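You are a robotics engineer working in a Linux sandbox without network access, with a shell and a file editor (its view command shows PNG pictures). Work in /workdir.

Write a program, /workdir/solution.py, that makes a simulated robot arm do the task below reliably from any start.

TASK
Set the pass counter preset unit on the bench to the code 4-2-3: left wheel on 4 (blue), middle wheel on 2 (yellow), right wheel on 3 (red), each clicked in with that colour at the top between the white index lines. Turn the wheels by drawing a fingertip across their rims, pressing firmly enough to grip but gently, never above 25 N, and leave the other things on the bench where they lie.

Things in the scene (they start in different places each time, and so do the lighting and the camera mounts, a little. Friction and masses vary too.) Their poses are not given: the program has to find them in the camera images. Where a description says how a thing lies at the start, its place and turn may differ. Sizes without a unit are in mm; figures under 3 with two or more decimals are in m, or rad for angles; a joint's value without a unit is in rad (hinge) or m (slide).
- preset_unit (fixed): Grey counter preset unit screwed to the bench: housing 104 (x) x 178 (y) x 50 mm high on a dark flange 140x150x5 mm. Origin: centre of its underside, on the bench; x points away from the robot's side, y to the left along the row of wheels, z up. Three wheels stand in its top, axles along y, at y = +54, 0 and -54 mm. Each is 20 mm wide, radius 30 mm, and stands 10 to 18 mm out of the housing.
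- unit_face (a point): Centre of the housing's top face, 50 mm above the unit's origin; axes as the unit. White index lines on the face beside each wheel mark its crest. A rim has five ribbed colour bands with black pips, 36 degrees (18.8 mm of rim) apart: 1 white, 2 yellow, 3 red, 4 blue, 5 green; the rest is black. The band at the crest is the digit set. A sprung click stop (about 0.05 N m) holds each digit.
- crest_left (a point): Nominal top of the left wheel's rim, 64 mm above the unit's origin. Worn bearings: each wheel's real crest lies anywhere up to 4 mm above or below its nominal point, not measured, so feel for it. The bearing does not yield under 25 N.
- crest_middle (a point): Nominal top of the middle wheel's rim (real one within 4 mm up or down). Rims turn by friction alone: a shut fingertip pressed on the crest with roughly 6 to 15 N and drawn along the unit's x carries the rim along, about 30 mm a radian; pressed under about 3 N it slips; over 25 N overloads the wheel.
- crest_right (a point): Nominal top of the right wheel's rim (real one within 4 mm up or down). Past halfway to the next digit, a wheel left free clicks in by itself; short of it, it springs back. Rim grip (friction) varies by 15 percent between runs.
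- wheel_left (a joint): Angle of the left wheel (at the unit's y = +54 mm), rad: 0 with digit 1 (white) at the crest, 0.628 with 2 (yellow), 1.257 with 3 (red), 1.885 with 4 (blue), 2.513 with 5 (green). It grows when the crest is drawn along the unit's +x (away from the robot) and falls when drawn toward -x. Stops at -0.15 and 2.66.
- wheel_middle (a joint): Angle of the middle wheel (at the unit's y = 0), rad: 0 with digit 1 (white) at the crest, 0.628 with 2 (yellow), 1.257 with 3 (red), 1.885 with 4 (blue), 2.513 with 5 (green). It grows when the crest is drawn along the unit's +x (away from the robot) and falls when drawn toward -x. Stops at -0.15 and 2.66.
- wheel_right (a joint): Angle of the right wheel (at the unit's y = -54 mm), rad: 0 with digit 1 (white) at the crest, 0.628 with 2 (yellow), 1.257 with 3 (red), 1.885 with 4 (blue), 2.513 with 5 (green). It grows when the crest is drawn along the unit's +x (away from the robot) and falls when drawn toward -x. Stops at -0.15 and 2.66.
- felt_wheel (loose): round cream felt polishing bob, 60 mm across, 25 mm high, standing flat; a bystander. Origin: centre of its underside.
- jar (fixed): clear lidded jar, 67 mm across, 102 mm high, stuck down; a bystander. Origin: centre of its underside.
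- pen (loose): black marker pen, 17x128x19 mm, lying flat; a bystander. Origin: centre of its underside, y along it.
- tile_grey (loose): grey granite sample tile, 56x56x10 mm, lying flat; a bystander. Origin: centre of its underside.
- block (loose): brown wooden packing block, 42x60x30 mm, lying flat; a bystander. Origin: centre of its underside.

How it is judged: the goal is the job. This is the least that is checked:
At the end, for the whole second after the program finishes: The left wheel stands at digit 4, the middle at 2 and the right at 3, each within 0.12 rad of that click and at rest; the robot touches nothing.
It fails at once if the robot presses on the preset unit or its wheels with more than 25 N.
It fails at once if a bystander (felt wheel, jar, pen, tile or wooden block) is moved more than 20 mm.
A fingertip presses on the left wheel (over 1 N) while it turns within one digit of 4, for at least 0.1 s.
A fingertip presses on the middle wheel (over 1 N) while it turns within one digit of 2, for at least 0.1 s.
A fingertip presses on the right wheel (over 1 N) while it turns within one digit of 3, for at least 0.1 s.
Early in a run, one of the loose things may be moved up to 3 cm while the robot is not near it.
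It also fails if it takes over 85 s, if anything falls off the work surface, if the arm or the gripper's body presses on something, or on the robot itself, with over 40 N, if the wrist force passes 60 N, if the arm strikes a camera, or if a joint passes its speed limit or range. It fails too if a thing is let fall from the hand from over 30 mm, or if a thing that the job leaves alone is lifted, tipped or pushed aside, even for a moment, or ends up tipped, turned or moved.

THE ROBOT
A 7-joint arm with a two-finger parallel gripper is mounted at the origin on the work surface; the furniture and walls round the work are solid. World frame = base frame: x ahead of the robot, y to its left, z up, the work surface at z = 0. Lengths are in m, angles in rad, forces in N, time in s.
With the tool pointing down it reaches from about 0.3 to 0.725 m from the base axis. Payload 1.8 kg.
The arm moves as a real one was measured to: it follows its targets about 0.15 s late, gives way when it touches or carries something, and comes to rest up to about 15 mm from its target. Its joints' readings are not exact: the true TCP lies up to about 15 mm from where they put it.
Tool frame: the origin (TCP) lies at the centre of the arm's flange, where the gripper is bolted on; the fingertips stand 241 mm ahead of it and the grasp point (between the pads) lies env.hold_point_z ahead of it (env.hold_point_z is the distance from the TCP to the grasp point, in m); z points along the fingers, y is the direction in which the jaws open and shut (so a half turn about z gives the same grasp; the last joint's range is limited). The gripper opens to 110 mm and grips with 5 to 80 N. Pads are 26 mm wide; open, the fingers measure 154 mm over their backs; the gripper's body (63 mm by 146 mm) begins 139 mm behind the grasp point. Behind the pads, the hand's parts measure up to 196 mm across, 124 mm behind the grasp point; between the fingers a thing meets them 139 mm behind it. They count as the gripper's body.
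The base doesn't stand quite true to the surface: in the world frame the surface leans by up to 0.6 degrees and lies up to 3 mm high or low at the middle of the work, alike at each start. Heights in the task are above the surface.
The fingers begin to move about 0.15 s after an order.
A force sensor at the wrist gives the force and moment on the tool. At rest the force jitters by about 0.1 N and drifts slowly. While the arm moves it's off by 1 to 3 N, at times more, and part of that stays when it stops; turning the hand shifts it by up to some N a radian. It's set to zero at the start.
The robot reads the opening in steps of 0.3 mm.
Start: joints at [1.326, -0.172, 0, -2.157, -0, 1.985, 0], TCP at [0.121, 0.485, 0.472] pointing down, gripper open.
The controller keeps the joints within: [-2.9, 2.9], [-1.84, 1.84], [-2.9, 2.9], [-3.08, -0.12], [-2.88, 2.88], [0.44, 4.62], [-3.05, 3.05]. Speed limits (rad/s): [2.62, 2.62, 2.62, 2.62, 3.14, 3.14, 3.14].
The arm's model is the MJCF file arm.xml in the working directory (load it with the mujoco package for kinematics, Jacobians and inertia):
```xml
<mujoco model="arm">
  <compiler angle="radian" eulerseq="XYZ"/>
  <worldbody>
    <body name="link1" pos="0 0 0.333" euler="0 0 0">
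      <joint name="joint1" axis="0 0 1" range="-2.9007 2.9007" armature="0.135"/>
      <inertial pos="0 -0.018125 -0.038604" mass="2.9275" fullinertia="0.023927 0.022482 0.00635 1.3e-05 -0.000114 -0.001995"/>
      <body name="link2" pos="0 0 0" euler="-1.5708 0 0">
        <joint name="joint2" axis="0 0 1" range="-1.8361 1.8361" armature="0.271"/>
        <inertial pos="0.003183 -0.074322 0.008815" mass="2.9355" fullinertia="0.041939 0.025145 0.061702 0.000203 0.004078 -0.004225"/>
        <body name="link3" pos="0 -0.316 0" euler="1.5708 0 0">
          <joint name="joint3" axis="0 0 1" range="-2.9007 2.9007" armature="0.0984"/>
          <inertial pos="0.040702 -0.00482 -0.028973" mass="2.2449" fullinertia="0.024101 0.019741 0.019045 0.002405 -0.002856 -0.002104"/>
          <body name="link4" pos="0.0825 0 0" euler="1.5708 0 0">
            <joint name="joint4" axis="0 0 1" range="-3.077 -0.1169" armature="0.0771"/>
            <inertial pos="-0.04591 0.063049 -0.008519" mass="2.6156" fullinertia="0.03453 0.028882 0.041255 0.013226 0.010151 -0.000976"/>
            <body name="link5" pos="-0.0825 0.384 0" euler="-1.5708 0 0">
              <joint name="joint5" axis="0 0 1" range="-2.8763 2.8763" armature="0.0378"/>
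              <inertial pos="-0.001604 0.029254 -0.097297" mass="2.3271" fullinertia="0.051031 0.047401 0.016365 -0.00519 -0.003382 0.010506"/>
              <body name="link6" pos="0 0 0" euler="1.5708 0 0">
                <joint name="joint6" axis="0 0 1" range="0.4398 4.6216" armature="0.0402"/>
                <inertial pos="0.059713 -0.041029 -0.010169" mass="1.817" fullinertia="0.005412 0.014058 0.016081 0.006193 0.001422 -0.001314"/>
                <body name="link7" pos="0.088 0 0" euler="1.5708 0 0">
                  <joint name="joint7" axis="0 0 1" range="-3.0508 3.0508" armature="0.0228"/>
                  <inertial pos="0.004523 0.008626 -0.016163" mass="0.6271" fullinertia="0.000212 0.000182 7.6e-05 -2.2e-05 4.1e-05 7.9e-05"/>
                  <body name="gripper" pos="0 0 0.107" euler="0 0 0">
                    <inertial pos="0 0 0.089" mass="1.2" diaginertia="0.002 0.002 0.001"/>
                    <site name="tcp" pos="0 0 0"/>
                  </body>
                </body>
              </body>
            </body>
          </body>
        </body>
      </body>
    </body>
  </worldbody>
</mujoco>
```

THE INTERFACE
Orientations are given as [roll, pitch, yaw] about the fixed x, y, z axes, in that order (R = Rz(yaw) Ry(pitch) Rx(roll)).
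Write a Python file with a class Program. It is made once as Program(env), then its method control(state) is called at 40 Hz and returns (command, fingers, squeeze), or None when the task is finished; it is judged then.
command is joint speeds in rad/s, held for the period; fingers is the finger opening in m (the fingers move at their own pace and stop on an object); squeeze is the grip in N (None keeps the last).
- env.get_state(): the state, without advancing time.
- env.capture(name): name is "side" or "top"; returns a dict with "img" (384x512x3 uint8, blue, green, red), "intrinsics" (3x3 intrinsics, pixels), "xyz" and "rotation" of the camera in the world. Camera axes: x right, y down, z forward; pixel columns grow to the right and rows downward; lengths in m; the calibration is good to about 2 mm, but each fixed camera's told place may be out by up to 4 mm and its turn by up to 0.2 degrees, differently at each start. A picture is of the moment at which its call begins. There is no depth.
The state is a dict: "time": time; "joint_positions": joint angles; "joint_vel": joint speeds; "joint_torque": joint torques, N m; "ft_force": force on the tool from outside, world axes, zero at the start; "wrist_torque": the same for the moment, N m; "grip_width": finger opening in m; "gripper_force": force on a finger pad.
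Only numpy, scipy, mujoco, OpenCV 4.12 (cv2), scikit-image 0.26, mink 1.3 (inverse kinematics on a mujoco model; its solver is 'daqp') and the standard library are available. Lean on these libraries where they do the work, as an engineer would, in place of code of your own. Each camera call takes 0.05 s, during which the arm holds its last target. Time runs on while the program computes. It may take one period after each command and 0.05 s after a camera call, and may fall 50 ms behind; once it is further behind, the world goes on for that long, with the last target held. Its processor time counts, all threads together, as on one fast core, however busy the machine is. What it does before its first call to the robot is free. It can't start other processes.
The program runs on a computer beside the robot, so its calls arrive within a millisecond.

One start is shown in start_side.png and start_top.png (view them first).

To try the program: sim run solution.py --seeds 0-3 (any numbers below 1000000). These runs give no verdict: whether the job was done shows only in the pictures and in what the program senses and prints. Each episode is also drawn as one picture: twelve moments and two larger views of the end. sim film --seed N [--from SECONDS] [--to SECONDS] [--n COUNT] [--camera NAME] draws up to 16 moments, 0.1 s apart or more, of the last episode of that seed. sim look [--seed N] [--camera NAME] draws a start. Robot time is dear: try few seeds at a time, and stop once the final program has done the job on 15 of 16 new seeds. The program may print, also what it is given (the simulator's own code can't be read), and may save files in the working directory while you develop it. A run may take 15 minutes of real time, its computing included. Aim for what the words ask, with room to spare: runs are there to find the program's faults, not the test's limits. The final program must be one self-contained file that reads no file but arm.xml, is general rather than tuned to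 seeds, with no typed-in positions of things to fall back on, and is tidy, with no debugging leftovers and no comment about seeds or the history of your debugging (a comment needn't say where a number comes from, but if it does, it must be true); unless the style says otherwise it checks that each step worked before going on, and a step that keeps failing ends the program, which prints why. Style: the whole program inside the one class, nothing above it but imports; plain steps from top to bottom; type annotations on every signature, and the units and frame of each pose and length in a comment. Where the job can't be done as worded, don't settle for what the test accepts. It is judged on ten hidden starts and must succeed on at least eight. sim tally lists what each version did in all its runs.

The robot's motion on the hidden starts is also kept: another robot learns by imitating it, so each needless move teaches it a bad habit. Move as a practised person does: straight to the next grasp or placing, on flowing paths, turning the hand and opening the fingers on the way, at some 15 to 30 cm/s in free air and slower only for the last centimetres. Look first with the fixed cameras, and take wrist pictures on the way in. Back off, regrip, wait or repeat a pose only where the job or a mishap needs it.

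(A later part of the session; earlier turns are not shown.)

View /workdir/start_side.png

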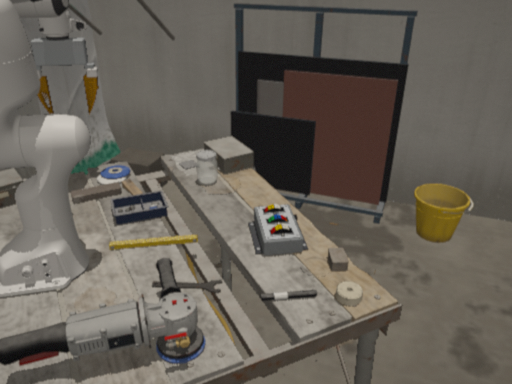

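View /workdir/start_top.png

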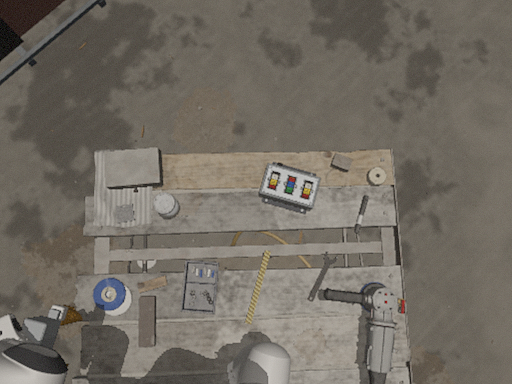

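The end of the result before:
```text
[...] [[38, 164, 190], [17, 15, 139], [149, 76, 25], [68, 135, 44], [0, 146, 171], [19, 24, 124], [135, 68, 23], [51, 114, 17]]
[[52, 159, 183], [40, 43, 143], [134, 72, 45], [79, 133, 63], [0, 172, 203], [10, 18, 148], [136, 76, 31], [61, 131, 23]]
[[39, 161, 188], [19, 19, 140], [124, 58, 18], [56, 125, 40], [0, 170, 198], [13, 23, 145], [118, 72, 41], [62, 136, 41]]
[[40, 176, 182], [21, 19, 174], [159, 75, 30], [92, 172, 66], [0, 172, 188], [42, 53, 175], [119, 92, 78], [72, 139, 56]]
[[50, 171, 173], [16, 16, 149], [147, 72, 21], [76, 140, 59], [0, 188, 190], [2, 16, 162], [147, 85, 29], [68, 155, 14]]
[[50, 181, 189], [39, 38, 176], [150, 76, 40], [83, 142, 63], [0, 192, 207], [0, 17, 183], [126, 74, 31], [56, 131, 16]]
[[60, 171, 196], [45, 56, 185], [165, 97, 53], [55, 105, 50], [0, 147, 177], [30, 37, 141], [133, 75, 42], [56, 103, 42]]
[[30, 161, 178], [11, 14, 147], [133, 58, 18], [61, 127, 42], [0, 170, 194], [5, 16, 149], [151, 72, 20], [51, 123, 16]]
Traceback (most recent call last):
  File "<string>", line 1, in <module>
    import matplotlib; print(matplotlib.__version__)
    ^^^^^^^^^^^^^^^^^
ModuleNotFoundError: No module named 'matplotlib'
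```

```bash
cd /workdir; cat > dev/vis.py <<'E'
import cv2,numpy as np,glob,pickle,time
from scipy.spatial.transform import Rotation
from scipy.optimize import minimize
from scipy.ndimage import map_coordinates
BANDS=np.array([[200,200,200],[30,170,190],[15,20,160],[150,76,25],[60,135,35]],float)
CH=np.array([[1,-.5,-.5],[0,.866,-.866]])/100
P=np.pi/5; R=.03
def project(v,p):
    c=(p-v['xyz'])@v['R']; u=c@v['intrinsics'].T
    return u[...,:2]/u[...,2:]
def prep(v):
    v['R']=Rotation.from_euler('xyz',v['rotation']).as_matrix()
    v['chroma']=(v['img'].astype(np.float32)@CH.T.astype(np.float32)); return v
def sample(im,uv):
    return np.stack([map_coordinates(im[...,k],[uv[...,1],uv[...,0]],order=1) for k in range(2)],-1)
PHI=np.radians(np.arange(-51,52,6.)); ACROSS=np.linspace(-.008,.008,5)
def expected(theta):
    k=(theta[:,None]-PHI[None])/P
    w=np.clip((.5-np.abs(k[...,None]-np.arange(5)))*6+.5,0,1)
    return w@(BANDS@CH.T)
EXP=expected(np.arange(5)*P)
def rim_scores(v,crest,yaw,exp=EXP):
    ex=np.array([np.cos(yaw),np.sin(yaw),0]);ey=np.array([-ex[1],ex[0],0]);ez=np.array([0,0,1.])
    n=np.sin(PHI)[:,None]*ex+np.cos(PHI)[:,None]*ez
    pts=crest+R*(n-ez)[:,None]+ACROSS[:,None]*ey
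    e=v['xyz']-crest; w=np.clip(n@e/np.linalg.norm(e),0,1)
    c=sample(v['chroma'],project(v,pts)).mean(1)
    return ((exp*(c-.4*exp)).sum(-1)*w).sum(-1)/w.sum()
def crests(p):
    return np.array([p[0],p[1],.064])+np.array([.054,0,-.054])[:,None]*np.array([-np.sin(p[2]),np.cos(p[2]),0])
def coarse(v):
    g=np.stack(np.meshgrid(np.arange(.3,.8,.004),np.arange(-.4,.4,.004),[.06],indexing='ij'),-1)[:,:,0]
    uv=project(v,g).astype(np.float32)
    sat=np.clip(np.linalg.norm(v['chroma'],axis=2)-.5,0,.4)
    s=cv2.remap(sat,uv,None,cv2.INTER_LINEAR)
    s=cv2.blur(s,(5,11))
    best=(-9,)
    for yaw in np.radians(np.arange(-60,61,5)):
        d=np.array([np.cos(yaw),-np.sin(yaw)])*.027/.004
        sh=[cv2.warpAffine(s,np.array([[1,0,k*d[0]],[0,1,k*d[1]]]),s.shape[::-1]) for k in range(-2,3)]
        sc=np.minimum.reduce(sh[::2])-np.maximum(sh[1],sh[3])
        i=np.unravel_index(sc.argmax(),sc.shape)
        if sc[i]>best[0]: best=(sc[i],g[i][0],g[i][1],yaw)
    return best
def nm(f,x,step):
    x=np.array(x,float)
    r=minimize(lambda z:f(x+z*step),np.zeros(len(x)),method='Nelder-Mead',options=dict(initial_simplex=np.vstack([np.zeros(len(x)),np.eye(len(x))]),xatol=.05,fatol=1e-3))
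    return x+r.x*step,r.fun
def locate(top,side):
    b=coarse(top); p=np.array(b[1:])
    f=lambda p:-sum(rim_scores(top,c,p[2]).max() for c in crests(p))
    ex=np.array([np.cos(p[2]),np.sin(p[2]),0])
    p=min((p+ex*d for d in np.arange(-.016,.0161,.002)),key=f)
    p,fv=nm(f,p,np.array([.003,.003,.04]))
    C=crests(p); dig=[rim_scores(top,c,p[2]).argmax() for c in C]
    ex=np.array([np.cos(p[2]),np.sin(p[2]),0]);ez=np.array([0,0,1.])
    g=lambda s:-sum(rim_scores(side,c+s[0]*ex+h*ez,p[2])[k] for c,k,h in zip(C,dig,s[1:]))
    s=min(([a,h,h,h] for a in np.arange(-.012,.0121,.004) for h in np.arange(-.012,.0121,.004)),key=g)
    s,gv=nm(g,s,.003)
    C2=C+s[0]*ex+s[1:,None]*ez
    return b,p,fv,dig,s,gv,C,C2
if __name__=='__main__':
    D=[pickle.load(open(f,'rb')) for f in sorted(glob.glob('data/start_*'))]
    T=[]
    np.set_printoptions(precision=3,suppress=True,linewidth=200)
    for d in D:
        t=time.process_time()
        top,side=prep(d['top']),prep(d['side'])
        b,p,fv,dig,s,gv,C,C2=locate(top,side)
        t=time.process_time()-t
        ss=[np.sort(rim_scores(side,c,p[2]))[::-1][:2] for c in C2]
        print('%.2f %.2f'%(t,b[0]),p,'%.2f'%fv,np.array(dig)+1,(s*1000).round(1),'%.2f'%gv,np.array([rim_scores(side,c,p[2]).argmax()+1 for c in C2]),np.ravel(ss).round(2))
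        for v,CC in ((top,C),(side,C2)):
            c=project(v,CC[1]).astype(int); im=cv2.resize(v['img'][c[1]-28:c[1]+28,c[0]-33:c[0]+33],None,fx=4,fy=4,interpolation=cv2.INTER_CUBIC)
            ex=np.array([np.cos(p[2]),np.sin(p[2]),0]);ey=np.array([-ex[1],ex[0],0]);ez=np.array([0,0,1.])
            for cr in CC:
                for a in np.radians([-54,-18,18,54]):
                    for y in (-.01,.01):
                        u=(project(v,cr+R*(np.sin(a)*ex+(np.cos(a)-1)*ez)+y*ey)-c+[33,28]+.5)*4-.5
                        cv2.circle(im,tuple(u.round().astype(int)),1,(255,0,255),-1)
            T.append(im)
    cv2.imwrite('/tmp/z.png',np.vstack([np.hstack(T[i:i+6]) for i in range(0,36,6)]))
E
python dev/vis.py
```

View /tmp/z.png

```text
0.07 0.14 [0.56  0.067 0.271] -1.00 [1 4 2] [ 10.1  -9.8  -7.2 -13.3] -1.50 [1 4 2] [ 0.63  0.02  0.07 -0.07  0.8   0.09]
0.06 0.13 [ 0.549 -0.048 -0.245] -1.03 [2 5 1] [-3.6 -0.5  0.6  3.4] -1.24 [2 5 1] [ 0.65  0.    0.19 -0.34  0.39 -0.16]
0.06 0.11 [ 0.586 -0.009  0.276] -0.21 [2 5 1] [  3.6 -10.4  -4.   -2. ] -0.62 [2 5 1] [-0.07 -0.15  0.14 -0.23  0.55 -0.03]
0.05 0.15 [ 0.561  0.039 -0.131] -0.89 [2 5 3] [-3.6 -1.3 -0.2  0.9] -0.93 [2 5 3] [ 0.83  0.15  0.02 -0.37  0.09 -0.08]
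0.05 0.26 [ 0.48   0.036 -0.153] -1.68 [2 4 2] [ 3.5 -5.3  0.1 -2.3] -1.46 [2 4 2] [ 0.62  0.03  0.21 -0.29  0.63  0.02]
0.06 0.14 [ 0.611  0.026 -0.273] -0.38 [1 5 3] [ 2.1 -3.3 -3.2  6. ] -0.25 [1 5 3] [ 0.33 -0.24  0.03 -0.29 -0.11 -0.22]
0.05 0.06 [ 0.563 -0.043 -0.367] -0.11 [1 5 3] [0.2 4.9 4.3 0.7] -0.59 [1 5 3] [ 0.42 -0.08  0.13 -0.32  0.05 -0.31]
0.05 0.09 [ 0.548 -0.009 -0.417] -0.67 [1 5 1] [-4.7 -0.3  0.8 -2.9] -0.90 [1 5 1] [ 0.28 -0.23  0.27 -0.27  0.35 -0.2 ]
0.05 0.21 [0.549 0.067 0.191] -1.28 [2 4 1] [  7.1  -7.  -10.1  -3.4] -1.46 [2 4 1] [ 0.82  0.14  0.07 -0.22  0.57  0.09]
0.05 0.16 [0.498 0.062 0.258] -1.13 [2 5 2] [-10.6   4.2  -3.3   0.2] -1.24 [2 5 2] [ 0.58 -0.02  0.07 -0.42  0.59 -0.03]
0.05 0.20 [0.493 0.017 0.086] -0.95 [2 4 2] [-3.1  4.2  2.8  6.9] -0.59 [2 4 2] [ 0.37  0.05 -0.07 -0.21  0.3  -0.08]
0.06 0.13 [ 0.601  0.087 -0.095] -1.23 [1 4 2] [-4.9 -5.7 -0.5 -0.3] -1.49 [1 4 2] [ 0.37 -0.18  0.34 -0.25  0.77  0.03]
0.05 0.23 [ 0.578 -0.034  0.216] -1.37 [2 5 2] [  3.4  -5.1 -10.1  -6.9] -2.12 [2 5 2] [ 0.98  0.2   0.11 -0.23  1.02  0.19]
0.05 0.19 [ 0.571  0.042 -0.259] -0.93 [2 4 2] [ 0.4 -6.1 -5.6 -0.3] -1.80 [2 4 2] [ 0.69  0.04  0.38 -0.3   0.73  0.07]
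0.05 0.09 [ 0.623  0.036 -0.082] -0.68 [1 5 2] [-2.8 -5.5  1.   2.3] -1.37 [1 5 2] [ 0.32 -0.17  0.14 -0.42  0.92  0.13]
0.05 0.25 [ 0.592 -0.06  -0.274] -1.57 [2 4 2] [ 1.7  1.9 -4.7  2. ] -1.94 [2 4 2] [ 0.78  0.07  0.34 -0.32  0.82  0.07]
0.06 0.21 [ 0.553  0.026 -0.252] -1.13 [2 5 2] [-1.6  1.  -0.9 -2.8] -1.57 [2 5 2] [ 0.76  0.04  0.06 -0.3   0.75  0.01]
0.05 0.12 [ 0.582 -0.102 -0.037] -0.45 [1 4 1] [ 3.1 -4.6 -5.  -5.9] -1.18 [1 4 1] [ 0.47  0.01  0.22 -0.26  0.48  0.04]
0.06 0.05 [ 0.564  0.063 -0.104] -0.24 [1 5 1] [ -0.4  -3.8 -10.1   5.1] -0.74 [1 5 1] [ 0.29 -0.15  0.02 -0.38  0.42 -0.12]
0.05 0.14 [ 0.558  0.023 -0.188] -0.23 [2 5 3] [ 3.7 -2.2 -0.5 -5.4] -0.18 [2 5 3] [ 0.36 -0.    0.05 -0.33 -0.23 -0.3 ]
0.06 0.06 [ 0.583  0.007 -0.187] -0.52 [2 5 1] [ -5.2 -12.3  -6.8  -4.3] -1.37 [2 5 1] [ 0.7  -0.02  0.17 -0.37  0.5  -0.07]
0.05 0.11 [ 0.579  0.003 -0.382] -0.46 [1 5 1] [-4.3  2.8 -0.3 -1.9] -0.72 [1 5 1] [ 0.41  0.04 -0.08 -0.27  0.39 -0.02]
0.05 0.20 [ 0.548 -0.068  0.148] -1.13 [2 5 2] [-0.8  1.8 -1.4  1.8] -1.14 [2 5 2] [ 0.47  0.06  0.05 -0.42  0.61  0.02]
0.05 0.16 [ 0.543 -0.025  0.079] -0.55 [2 5 2] [  7.3 -15.5 -10.6  -8.8] -1.57 [2 5 2] [ 0.44 -0.11  0.24 -0.33  0.9   0.13]
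0.05 0.15 [ 0.555 -0.057  0.128] -0.80 [2 5 2] [ 4.7 -7.9 -7.9 -8. ] -2.12 [2 5 2] [ 1.02  0.16  0.08 -0.25  1.02  0.17]
0.06 0.10 [ 0.584 -0.004  0.266] -0.16 [2 4 1] [ 4.1  1.2 -0.6  6.5] -0.15 [2 4 1] [-0.11 -0.15 -0.02 -0.18  0.28 -0.16]
0.06 0.11 [ 0.497 -0.134 -0.419] -0.97 [2 5 1] [-2.7 -2.9 -1.9  3.2] -1.26 [2 5 1] [ 0.71  0.03  0.25 -0.28  0.3  -0.18]
```

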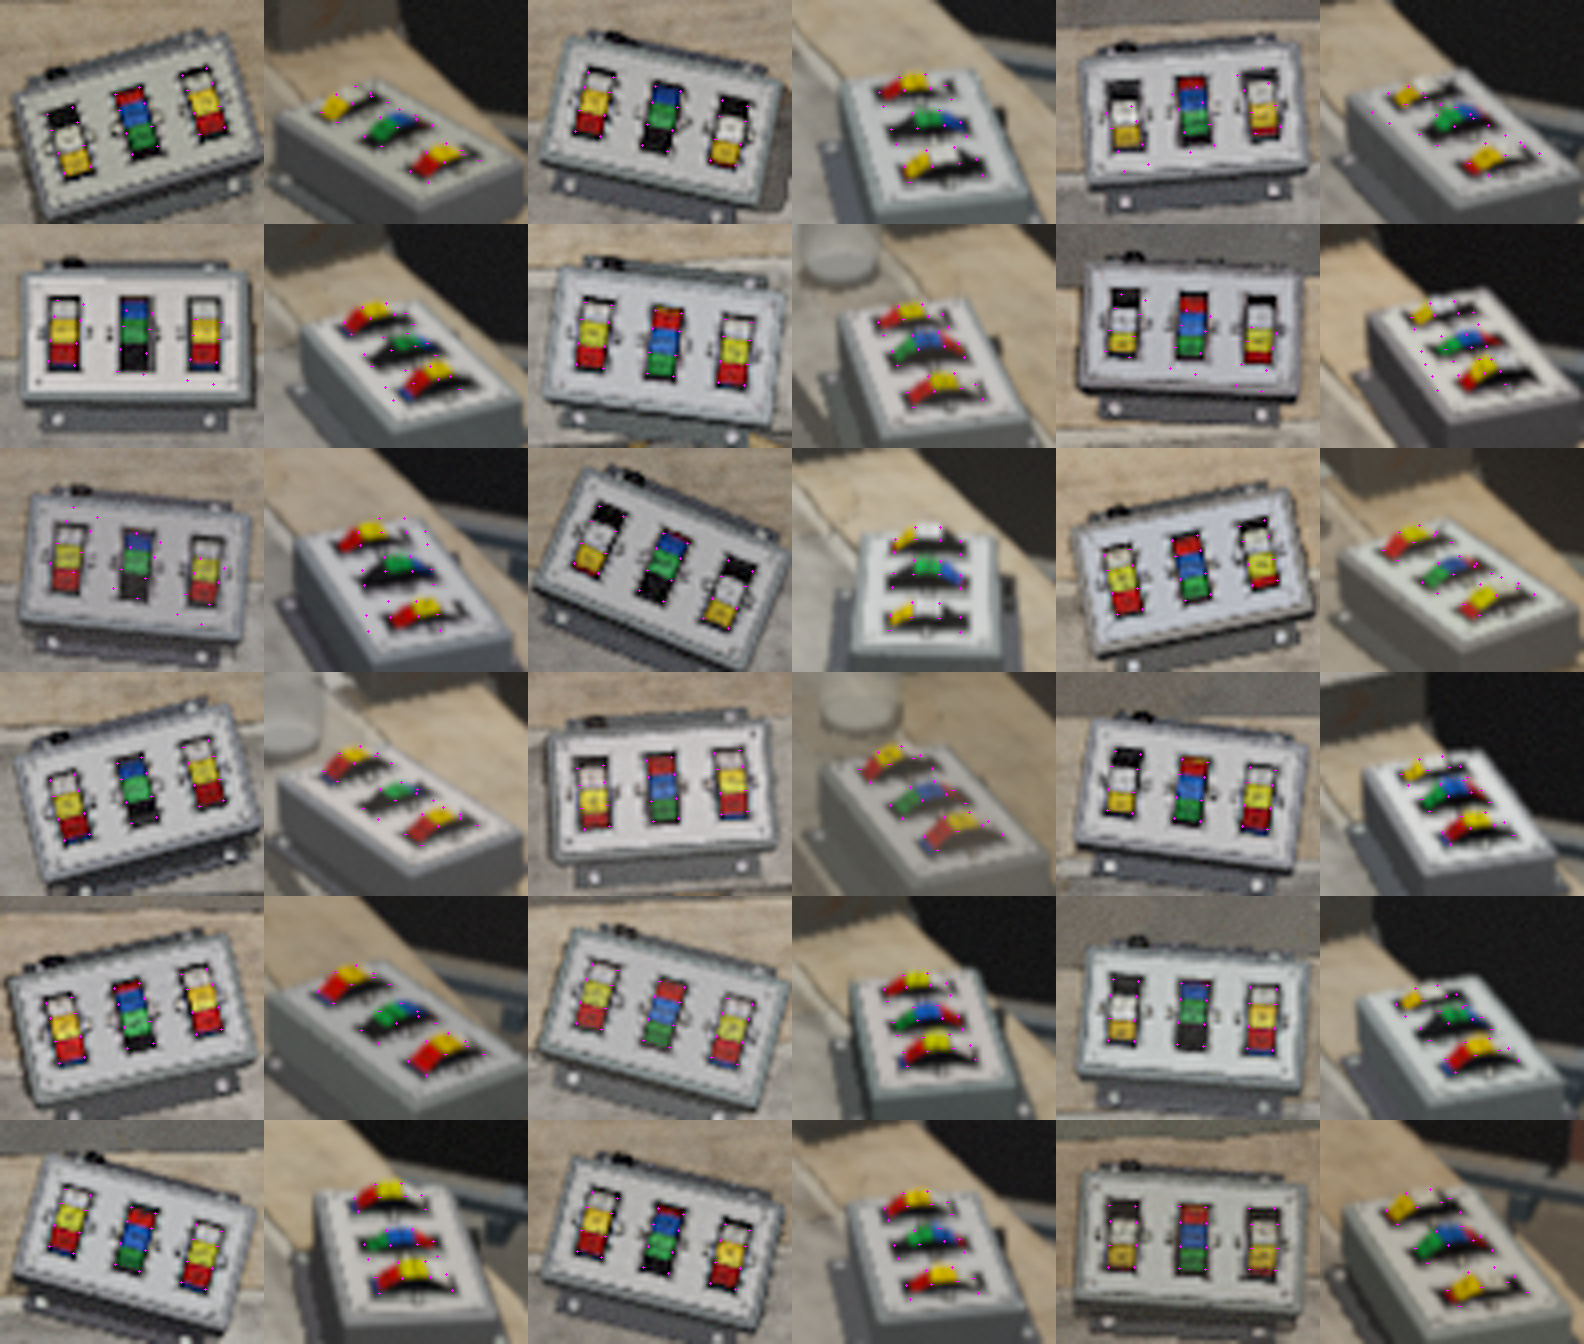

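```bash
cd /workdir; cat > dev/vis.py <<'E'
import cv2,numpy as np,glob,pickle,time
from scipy.spatial.transform import Rotation
from scipy.optimize import minimize
BANDS=np.array([[190,195,200],[35,165,185],[25,25,155],[140,76,30],[60,130,40]],float)
BLACK=np.array([35,35,35.]); FACE=np.array([190,190,190.])
CH=np.array([[1,-.5,-.5],[0,.866,-.866],[.2,.2,.2]])/100
P=np.pi/5; R=.03; EZ=np.array([0,0,1.])
def project(v,p):
    u=(p-v['xyz'])@v['R']@v['intrinsics'].T
    return u[...,:2]/u[...,2:]
def prep(v):
    v['R']=Rotation.from_euler('xyz',v['rotation']).as_matrix()
    v['col']=(v['img'].astype(np.float32)@CH.T.astype(np.float32)); return v
def sample(v,p):
    uv=project(v,p).astype(np.float32)
    return cv2.remap(v['col'],uv.reshape(-1,*uv.shape[-2:]),None,cv2.INTER_LINEAR).reshape(p.shape)
PHI=np.radians(np.arange(-51,52,6.)); ACROSS=np.array([-.007,0,.007])
RIM=np.stack(np.broadcast_arrays(R*np.sin(PHI)[None],ACROSS[:,None],R*(np.cos(PHI)-1)[None]),-1)
RING=np.array([(x,y,-.014) for x in (-.024,-.012,.012,.024) for y in (-.016,.016)]+[(x,y,-.014) for x in (-.035,.035) for y in (-.008,0,.008)])
def expected(theta):
    k=(theta[:,None]-PHI[None])/P
    w=np.clip((.5-np.abs(k[...,None]-np.arange(5)))*6+.5,0,1)
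    return (w@(BANDS-BLACK)+BLACK)@CH.T
EXP=expected(np.arange(5)*P)
def rot(yaw): return Rotation.from_euler('z',yaw).as_matrix()
def rim_cost(v,crest,yaw,exp=EXP):
    Rz=rot(yaw)
    e=(v['xyz']-crest.reshape(-1,3)[0])@Rz; w=np.clip(np.sin(PHI)*e[0]+np.cos(PHI)*e[2],0,None); w/=w.sum()
    c=sample(v,crest[...,None,None,:]+RIM@Rz.T).mean(-3)
    return ((c[...,None,:,:]-exp)**2).sum(-1)@w
def crests(xy,yaw):
    return np.append(xy,np.full(xy.shape[:-1]+(1,),.064),-1)[...,None,:]+np.array([.054,0,-.054])[:,None]*rot(yaw)[:,1]
def unit_cost(v,xy,yaw):
    C=crests(xy,yaw)
    f=sample(v,C[...,None,:]+RING@rot(yaw).T)
    return rim_cost(v,C,yaw).min(-1).sum(-1)+((f-FACE@CH.T)**2).sum(-1).mean(-1).sum(-1)
def coarse(v):
    g=np.stack(np.meshgrid(np.arange(.3,.8,.004),np.arange(-.4,.4,.004),[.06],indexing='ij'),-1)[:,:,0]
    c=sample(v,g)
    s=np.clip(np.linalg.norm(c[...,:2],axis=2)-.5,0,.4)
    s=cv2.blur(s,(7,13))
    best=(-9,)
    for yaw in np.radians(np.arange(-60,61,10)):
        d=np.array([np.cos(yaw),-np.sin(yaw)])*.054/.004
        sh=[cv2.warpAffine(s,np.array([[1,0,k*d[0]],[0,1,k*d[1]]]),s.shape[::-1]) for k in range(-1,2)]
        sc=np.cbrt(np.prod(sh,0))
        i=np.unravel_index(sc.argmax(),sc.shape)
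        if sc[i]>best[0]: best=(sc[i],g[i][0],g[i][1],yaw)
    return best
def nm(f,x,step):
    x=np.array(x,float)
    r=minimize(lambda z:f(x+z*step),np.zeros(len(x)),method='Nelder-Mead',options=dict(initial_simplex=np.vstack([np.zeros(len(x)),np.eye(len(x))]),xatol=.05,fatol=1e-3))
    return x+r.x*step,r.fun
def locate(top,side):
    b=coarse(top)
    G=np.array(b[1:3])+np.mgrid[-.02:.0201:.004,-.012:.0121:.004].reshape(2,-1).T
    Y=b[3]+np.radians(np.arange(-28,29,4))
    c=np.array([unit_cost(top,G,y) for y in Y]); i,j=np.unravel_index(c.argmin(),c.shape)
    p,fv=nm(lambda p:unit_cost(top,p[:2],p[2]),[*G[j],Y[i]],np.array([.002,.002,.03]))
    C=crests(p[:2],p[2]); dig=rim_cost(top,C,p[2]).argmin(-1)
    ex=rot(p[2])[:,0];ez=EZ
    g=lambda s:rim_cost(side,C+s[0]*ex+np.array(s[1:])[:,None]*ez,p[2])[range(3),dig].sum()
    s=min(([a,h,h,h] for a in np.arange(-.012,.0121,.004) for h in np.arange(-.012,.0121,.004)),key=g)
    s,gv=nm(g,s,.003)
    C2=C+s[0]*ex+s[1:,None]*ez
    return b,p,fv,dig,s,gv,C,C2
if __name__=='__main__':
    D=[pickle.load(open(f,'rb')) for f in sorted(glob.glob('data/start_*'))]
    T=[]
    np.set_printoptions(precision=3,suppress=True,linewidth=200)
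    for d in D:
        t=time.process_time()
        top,side=prep(d['top']),prep(d['side'])
        b,p,fv,dig,s,gv,C,C2=locate(top,side)
        t=time.process_time()-t
        ss=np.sort(rim_cost(side,C2,p[2]))[:,:2]
        print('%.2f %.2f'%(t,b[0]),(np.array(b[1:])-p),p,'%.2f'%fv,np.array(dig)+1,(s*1000).round(1),'%.2f'%gv,rim_cost(side,C2,p[2]).argmin(-1)+1,np.ravel(ss).round(2))
        for v,CC in ((top,C),(side,C2)):
            c=project(v,CC[1]).astype(int); im=cv2.resize(v['img'][c[1]-28:c[1]+28,c[0]-33:c[0]+33],None,fx=4,fy=4,interpolation=cv2.INTER_CUBIC)
            ex=np.array([np.cos(p[2]),np.sin(p[2]),0]);ey=np.array([-ex[1],ex[0],0]);ez=np.array([0,0,1.])
            for cr in CC:
                for a in np.radians([-54,-18,18,54]):
                    for y in (-.01,.01):
                        u=(project(v,cr+R*(np.sin(a)*ex+(np.cos(a)-1)*ez)+y*ey)-c+[33,28]+.5)*4-.5
                        cv2.circle(im,tuple(u.round().astype(int)),1,(255,0,255),-1)
            T.append(im)
    cv2.imwrite('/tmp/z.png',np.vstack([np.hstack(T[i:i+6]) for i in range(0,54,6)]))
E
python dev/vis.py
```

View /tmp/z.png

```text
0.04 0.13 [-0.004 -0.003  0.096] [0.56  0.067 0.253] 0.86 [1 4 2] [ 10.2 -10.9  -6.2 -11.3] 0.61 [1 4 2] [0.11 1.35 0.32 0.57 0.18 1.35]
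0.04 0.11 [-0.005  0.    -0.108] [ 0.549 -0.048 -0.241] 0.30 [2 5 1] [-3.8  0.2  0.4  4.6] 0.23 [2 5 1] [0.15 1.35 0.04 1.37 0.05 1.31]
0.04 0.11 [-0.006 -0.003 -0.107] [ 0.598 -0.009  0.107] 0.73 [1 4 1] [ 0.  -5.2  0.3 -0.6] 0.58 [1 4 1] [0.14 1.21 0.32 0.75 0.12 1.31]
0.04 0.15 [-0.004  0.001 -0.005] [0.568 0.039 0.005] 0.26 [2 5 2] [-5.2  0.5 -2.6  1.9] 0.29 [2 5 2] [0.11 1.44 0.07 1.15 0.11 1.47]
0.04 0.19 [ 0.    -0.    -0.024] [ 0.48   0.036 -0.15 ] 0.28 [2 4 2] [ 3.4 -4.9 -0.3 -2.4] 0.42 [2 4 2] [0.14 1.25 0.17 1.15 0.11 1.26]
0.04 0.13 [-0.006 -0.001  0.022] [ 0.626  0.025 -0.022] 0.65 [1 4 1] [ 0.3 -0.5 -4.2  9.3] 0.49 [1 4 1] [0.16 1.25 0.18 1.04 0.15 1.49]
0.03 0.08 [-0.003 -0.002  0.075] [ 0.563 -0.042 -0.075] 0.77 [2 5 2] [1.  1.8 3.  0.3] 0.28 [2 5 2] [0.11 1.43 0.05 1.28 0.12 1.32]
0.04 0.08 [-0.004  0.005  0.068] [ 0.548 -0.009 -0.417] 0.34 [1 5 1] [-4.7 -0.4 -1.1 -2.8] 0.16 [1 5 1] [0.06 1.24 0.05 1.3  0.05 1.32]
0.04 0.16 [-0.006 -0.003 -0.042] [0.55  0.067 0.217] 0.55 [2 4 1] [  5.4  -6.1 -10.1  -0.7] 0.51 [2 4 1] [0.12 1.39 0.25 0.74 0.14 1.47]
0.04 0.14 [-0.006 -0.002  0.093] [0.498 0.062 0.256] 0.33 [2 5 2] [-10.3   4.1  -4.    0.5] 0.47 [2 5 2] [0.19 1.3  0.1  1.01 0.18 1.28]
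0.04 0.14 [-0.004 -0.001 -0.004] [0.496 0.017 0.004] 0.81 [1 4 2] [-1.6 11.5 -0.3  6.7] 0.95 [1 4 2] [0.23 1.   0.44 0.7  0.29 0.97]
0.04 0.13 [-0.005  0.001  0.096] [ 0.601  0.087 -0.096] 0.31 [1 4 2] [-4.6 -5.8 -1.7 -0.3] 0.40 [1 4 2] [0.1  1.32 0.15 1.15 0.14 1.54]
0.04 0.17 [ 0.005 -0.    -0.188] [ 0.571 -0.036  0.362] 0.91 [3 5 2] [  0.8 -13.2  -6.2  -4.5] 0.85 [3 5 2] [0.68 1.66 0.09 1.04 0.08 1.49]
0.04 0.14 [-0.003  0.002 -0.089] [ 0.571  0.042 -0.26 ] 0.56 [2 4 2] [ 0.4 -4.8 -5.8 -0.5] 0.37 [2 4 2] [0.11 1.3  0.13 1.45 0.13 1.44]
0.04 0.08 [-0.003  0.001  0.084] [ 0.623  0.035 -0.084] 0.39 [1 5 2] [-3.1 -2.7  0.2  2.4] 0.34 [1 5 2] [0.18 1.16 0.06 1.24 0.1  1.57]
0.03 0.18 [-0.004  0.    -0.076] [ 0.592 -0.06  -0.273] 0.36 [2 4 2] [ 1.4  3.1 -4.3  3.6] 0.34 [2 4 2] [0.11 1.41 0.14 1.39 0.1  1.5 ]
0.04 0.15 [-0.001  0.002  0.08 ] [ 0.553  0.026 -0.254] 0.72 [2 5 2] [-1.3  2.1 -5.4 -0.5] 0.54 [2 5 2] [0.11 1.38 0.3  1.06 0.13 1.34]
0.03 0.08 [-0.002  0.002  0.051] [ 0.582 -0.102 -0.051] 0.81 [1 4 1] [ 2.4 -3.7 -5.4 -2.7] 0.40 [1 4 1] [0.1  1.16 0.17 0.97 0.14 1.1 ]
0.03 0.06 [-0.005  0.001  0.083] [ 0.557  0.063 -0.257] 0.46 [1 5 2] [-0.  -3.7 -5.9  0.1] 0.27 [1 5 2] [0.09 1.14 0.07 1.31 0.11 1.33]
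0.03 0.13 [-0.004 -0.002  0.069] [ 0.58   0.022 -0.069] 0.64 [1 4 1] [ 1.   5.  -2.7 -1.7] 0.43 [1 4 1] [0.13 1.18 0.2  0.95 0.1  1.15]
0.03 0.08 [-0.007  0.001  0.023] [ 0.583  0.007 -0.198] 0.66 [2 5 1] [ -4.9 -11.   -8.2  -2.7] 0.39 [2 5 1] [0.14 1.37 0.08 1.42 0.18 1.23]
0.03 0.10 [-0.005  0.001  0.055] [ 0.573  0.007 -0.229] 0.50 [2 5 1] [-4.2 -1.3  1.   0.9] 0.27 [2 5 1] [0.13 1.38 0.07 1.32 0.06 1.21]
0.03 0.15 [-0.006 -0.     0.139] [ 0.554 -0.068  0.035] 0.45 [1 5 2] [-1.   8.6 -4.7  1.6] 0.41 [1 5 2] [0.13 1.35 0.12 1.05 0.15 1.22]
0.04 0.12 [ 0.001 -0.003 -0.054] [ 0.543 -0.025  0.054] 1.08 [2 5 2] [  6.1 -13.7 -13.5  -7.1] 0.64 [2 5 2] [0.45 1.3  0.09 1.2  0.1  1.51]
0.03 0.13 [-0.002  0.001  0.051] [ 0.554 -0.057  0.124] 0.79 [2 5 2] [ 3.3 -6.  -9.2 -5.6] 0.37 [2 5 2] [0.12 1.57 0.14 0.97 0.1  1.43]
0.04 0.10 [-0.004 -0.002  0.032] [ 0.584 -0.006 -0.032] 0.64 [1 4 2] [2.6 5.9 0.5 2.4] 0.66 [1 4 2] [0.19 1.   0.27 0.83 0.2  1.2 ]
0.04 0.10 [-0.005  0.002 -0.118] [ 0.497 -0.134 -0.405] 0.37 [2 5 1] [-2.5 -1.8 -1.8  4.4] 0.19 [2 5 1] [0.09 1.44 0.03 1.38 0.07 1.22]
```

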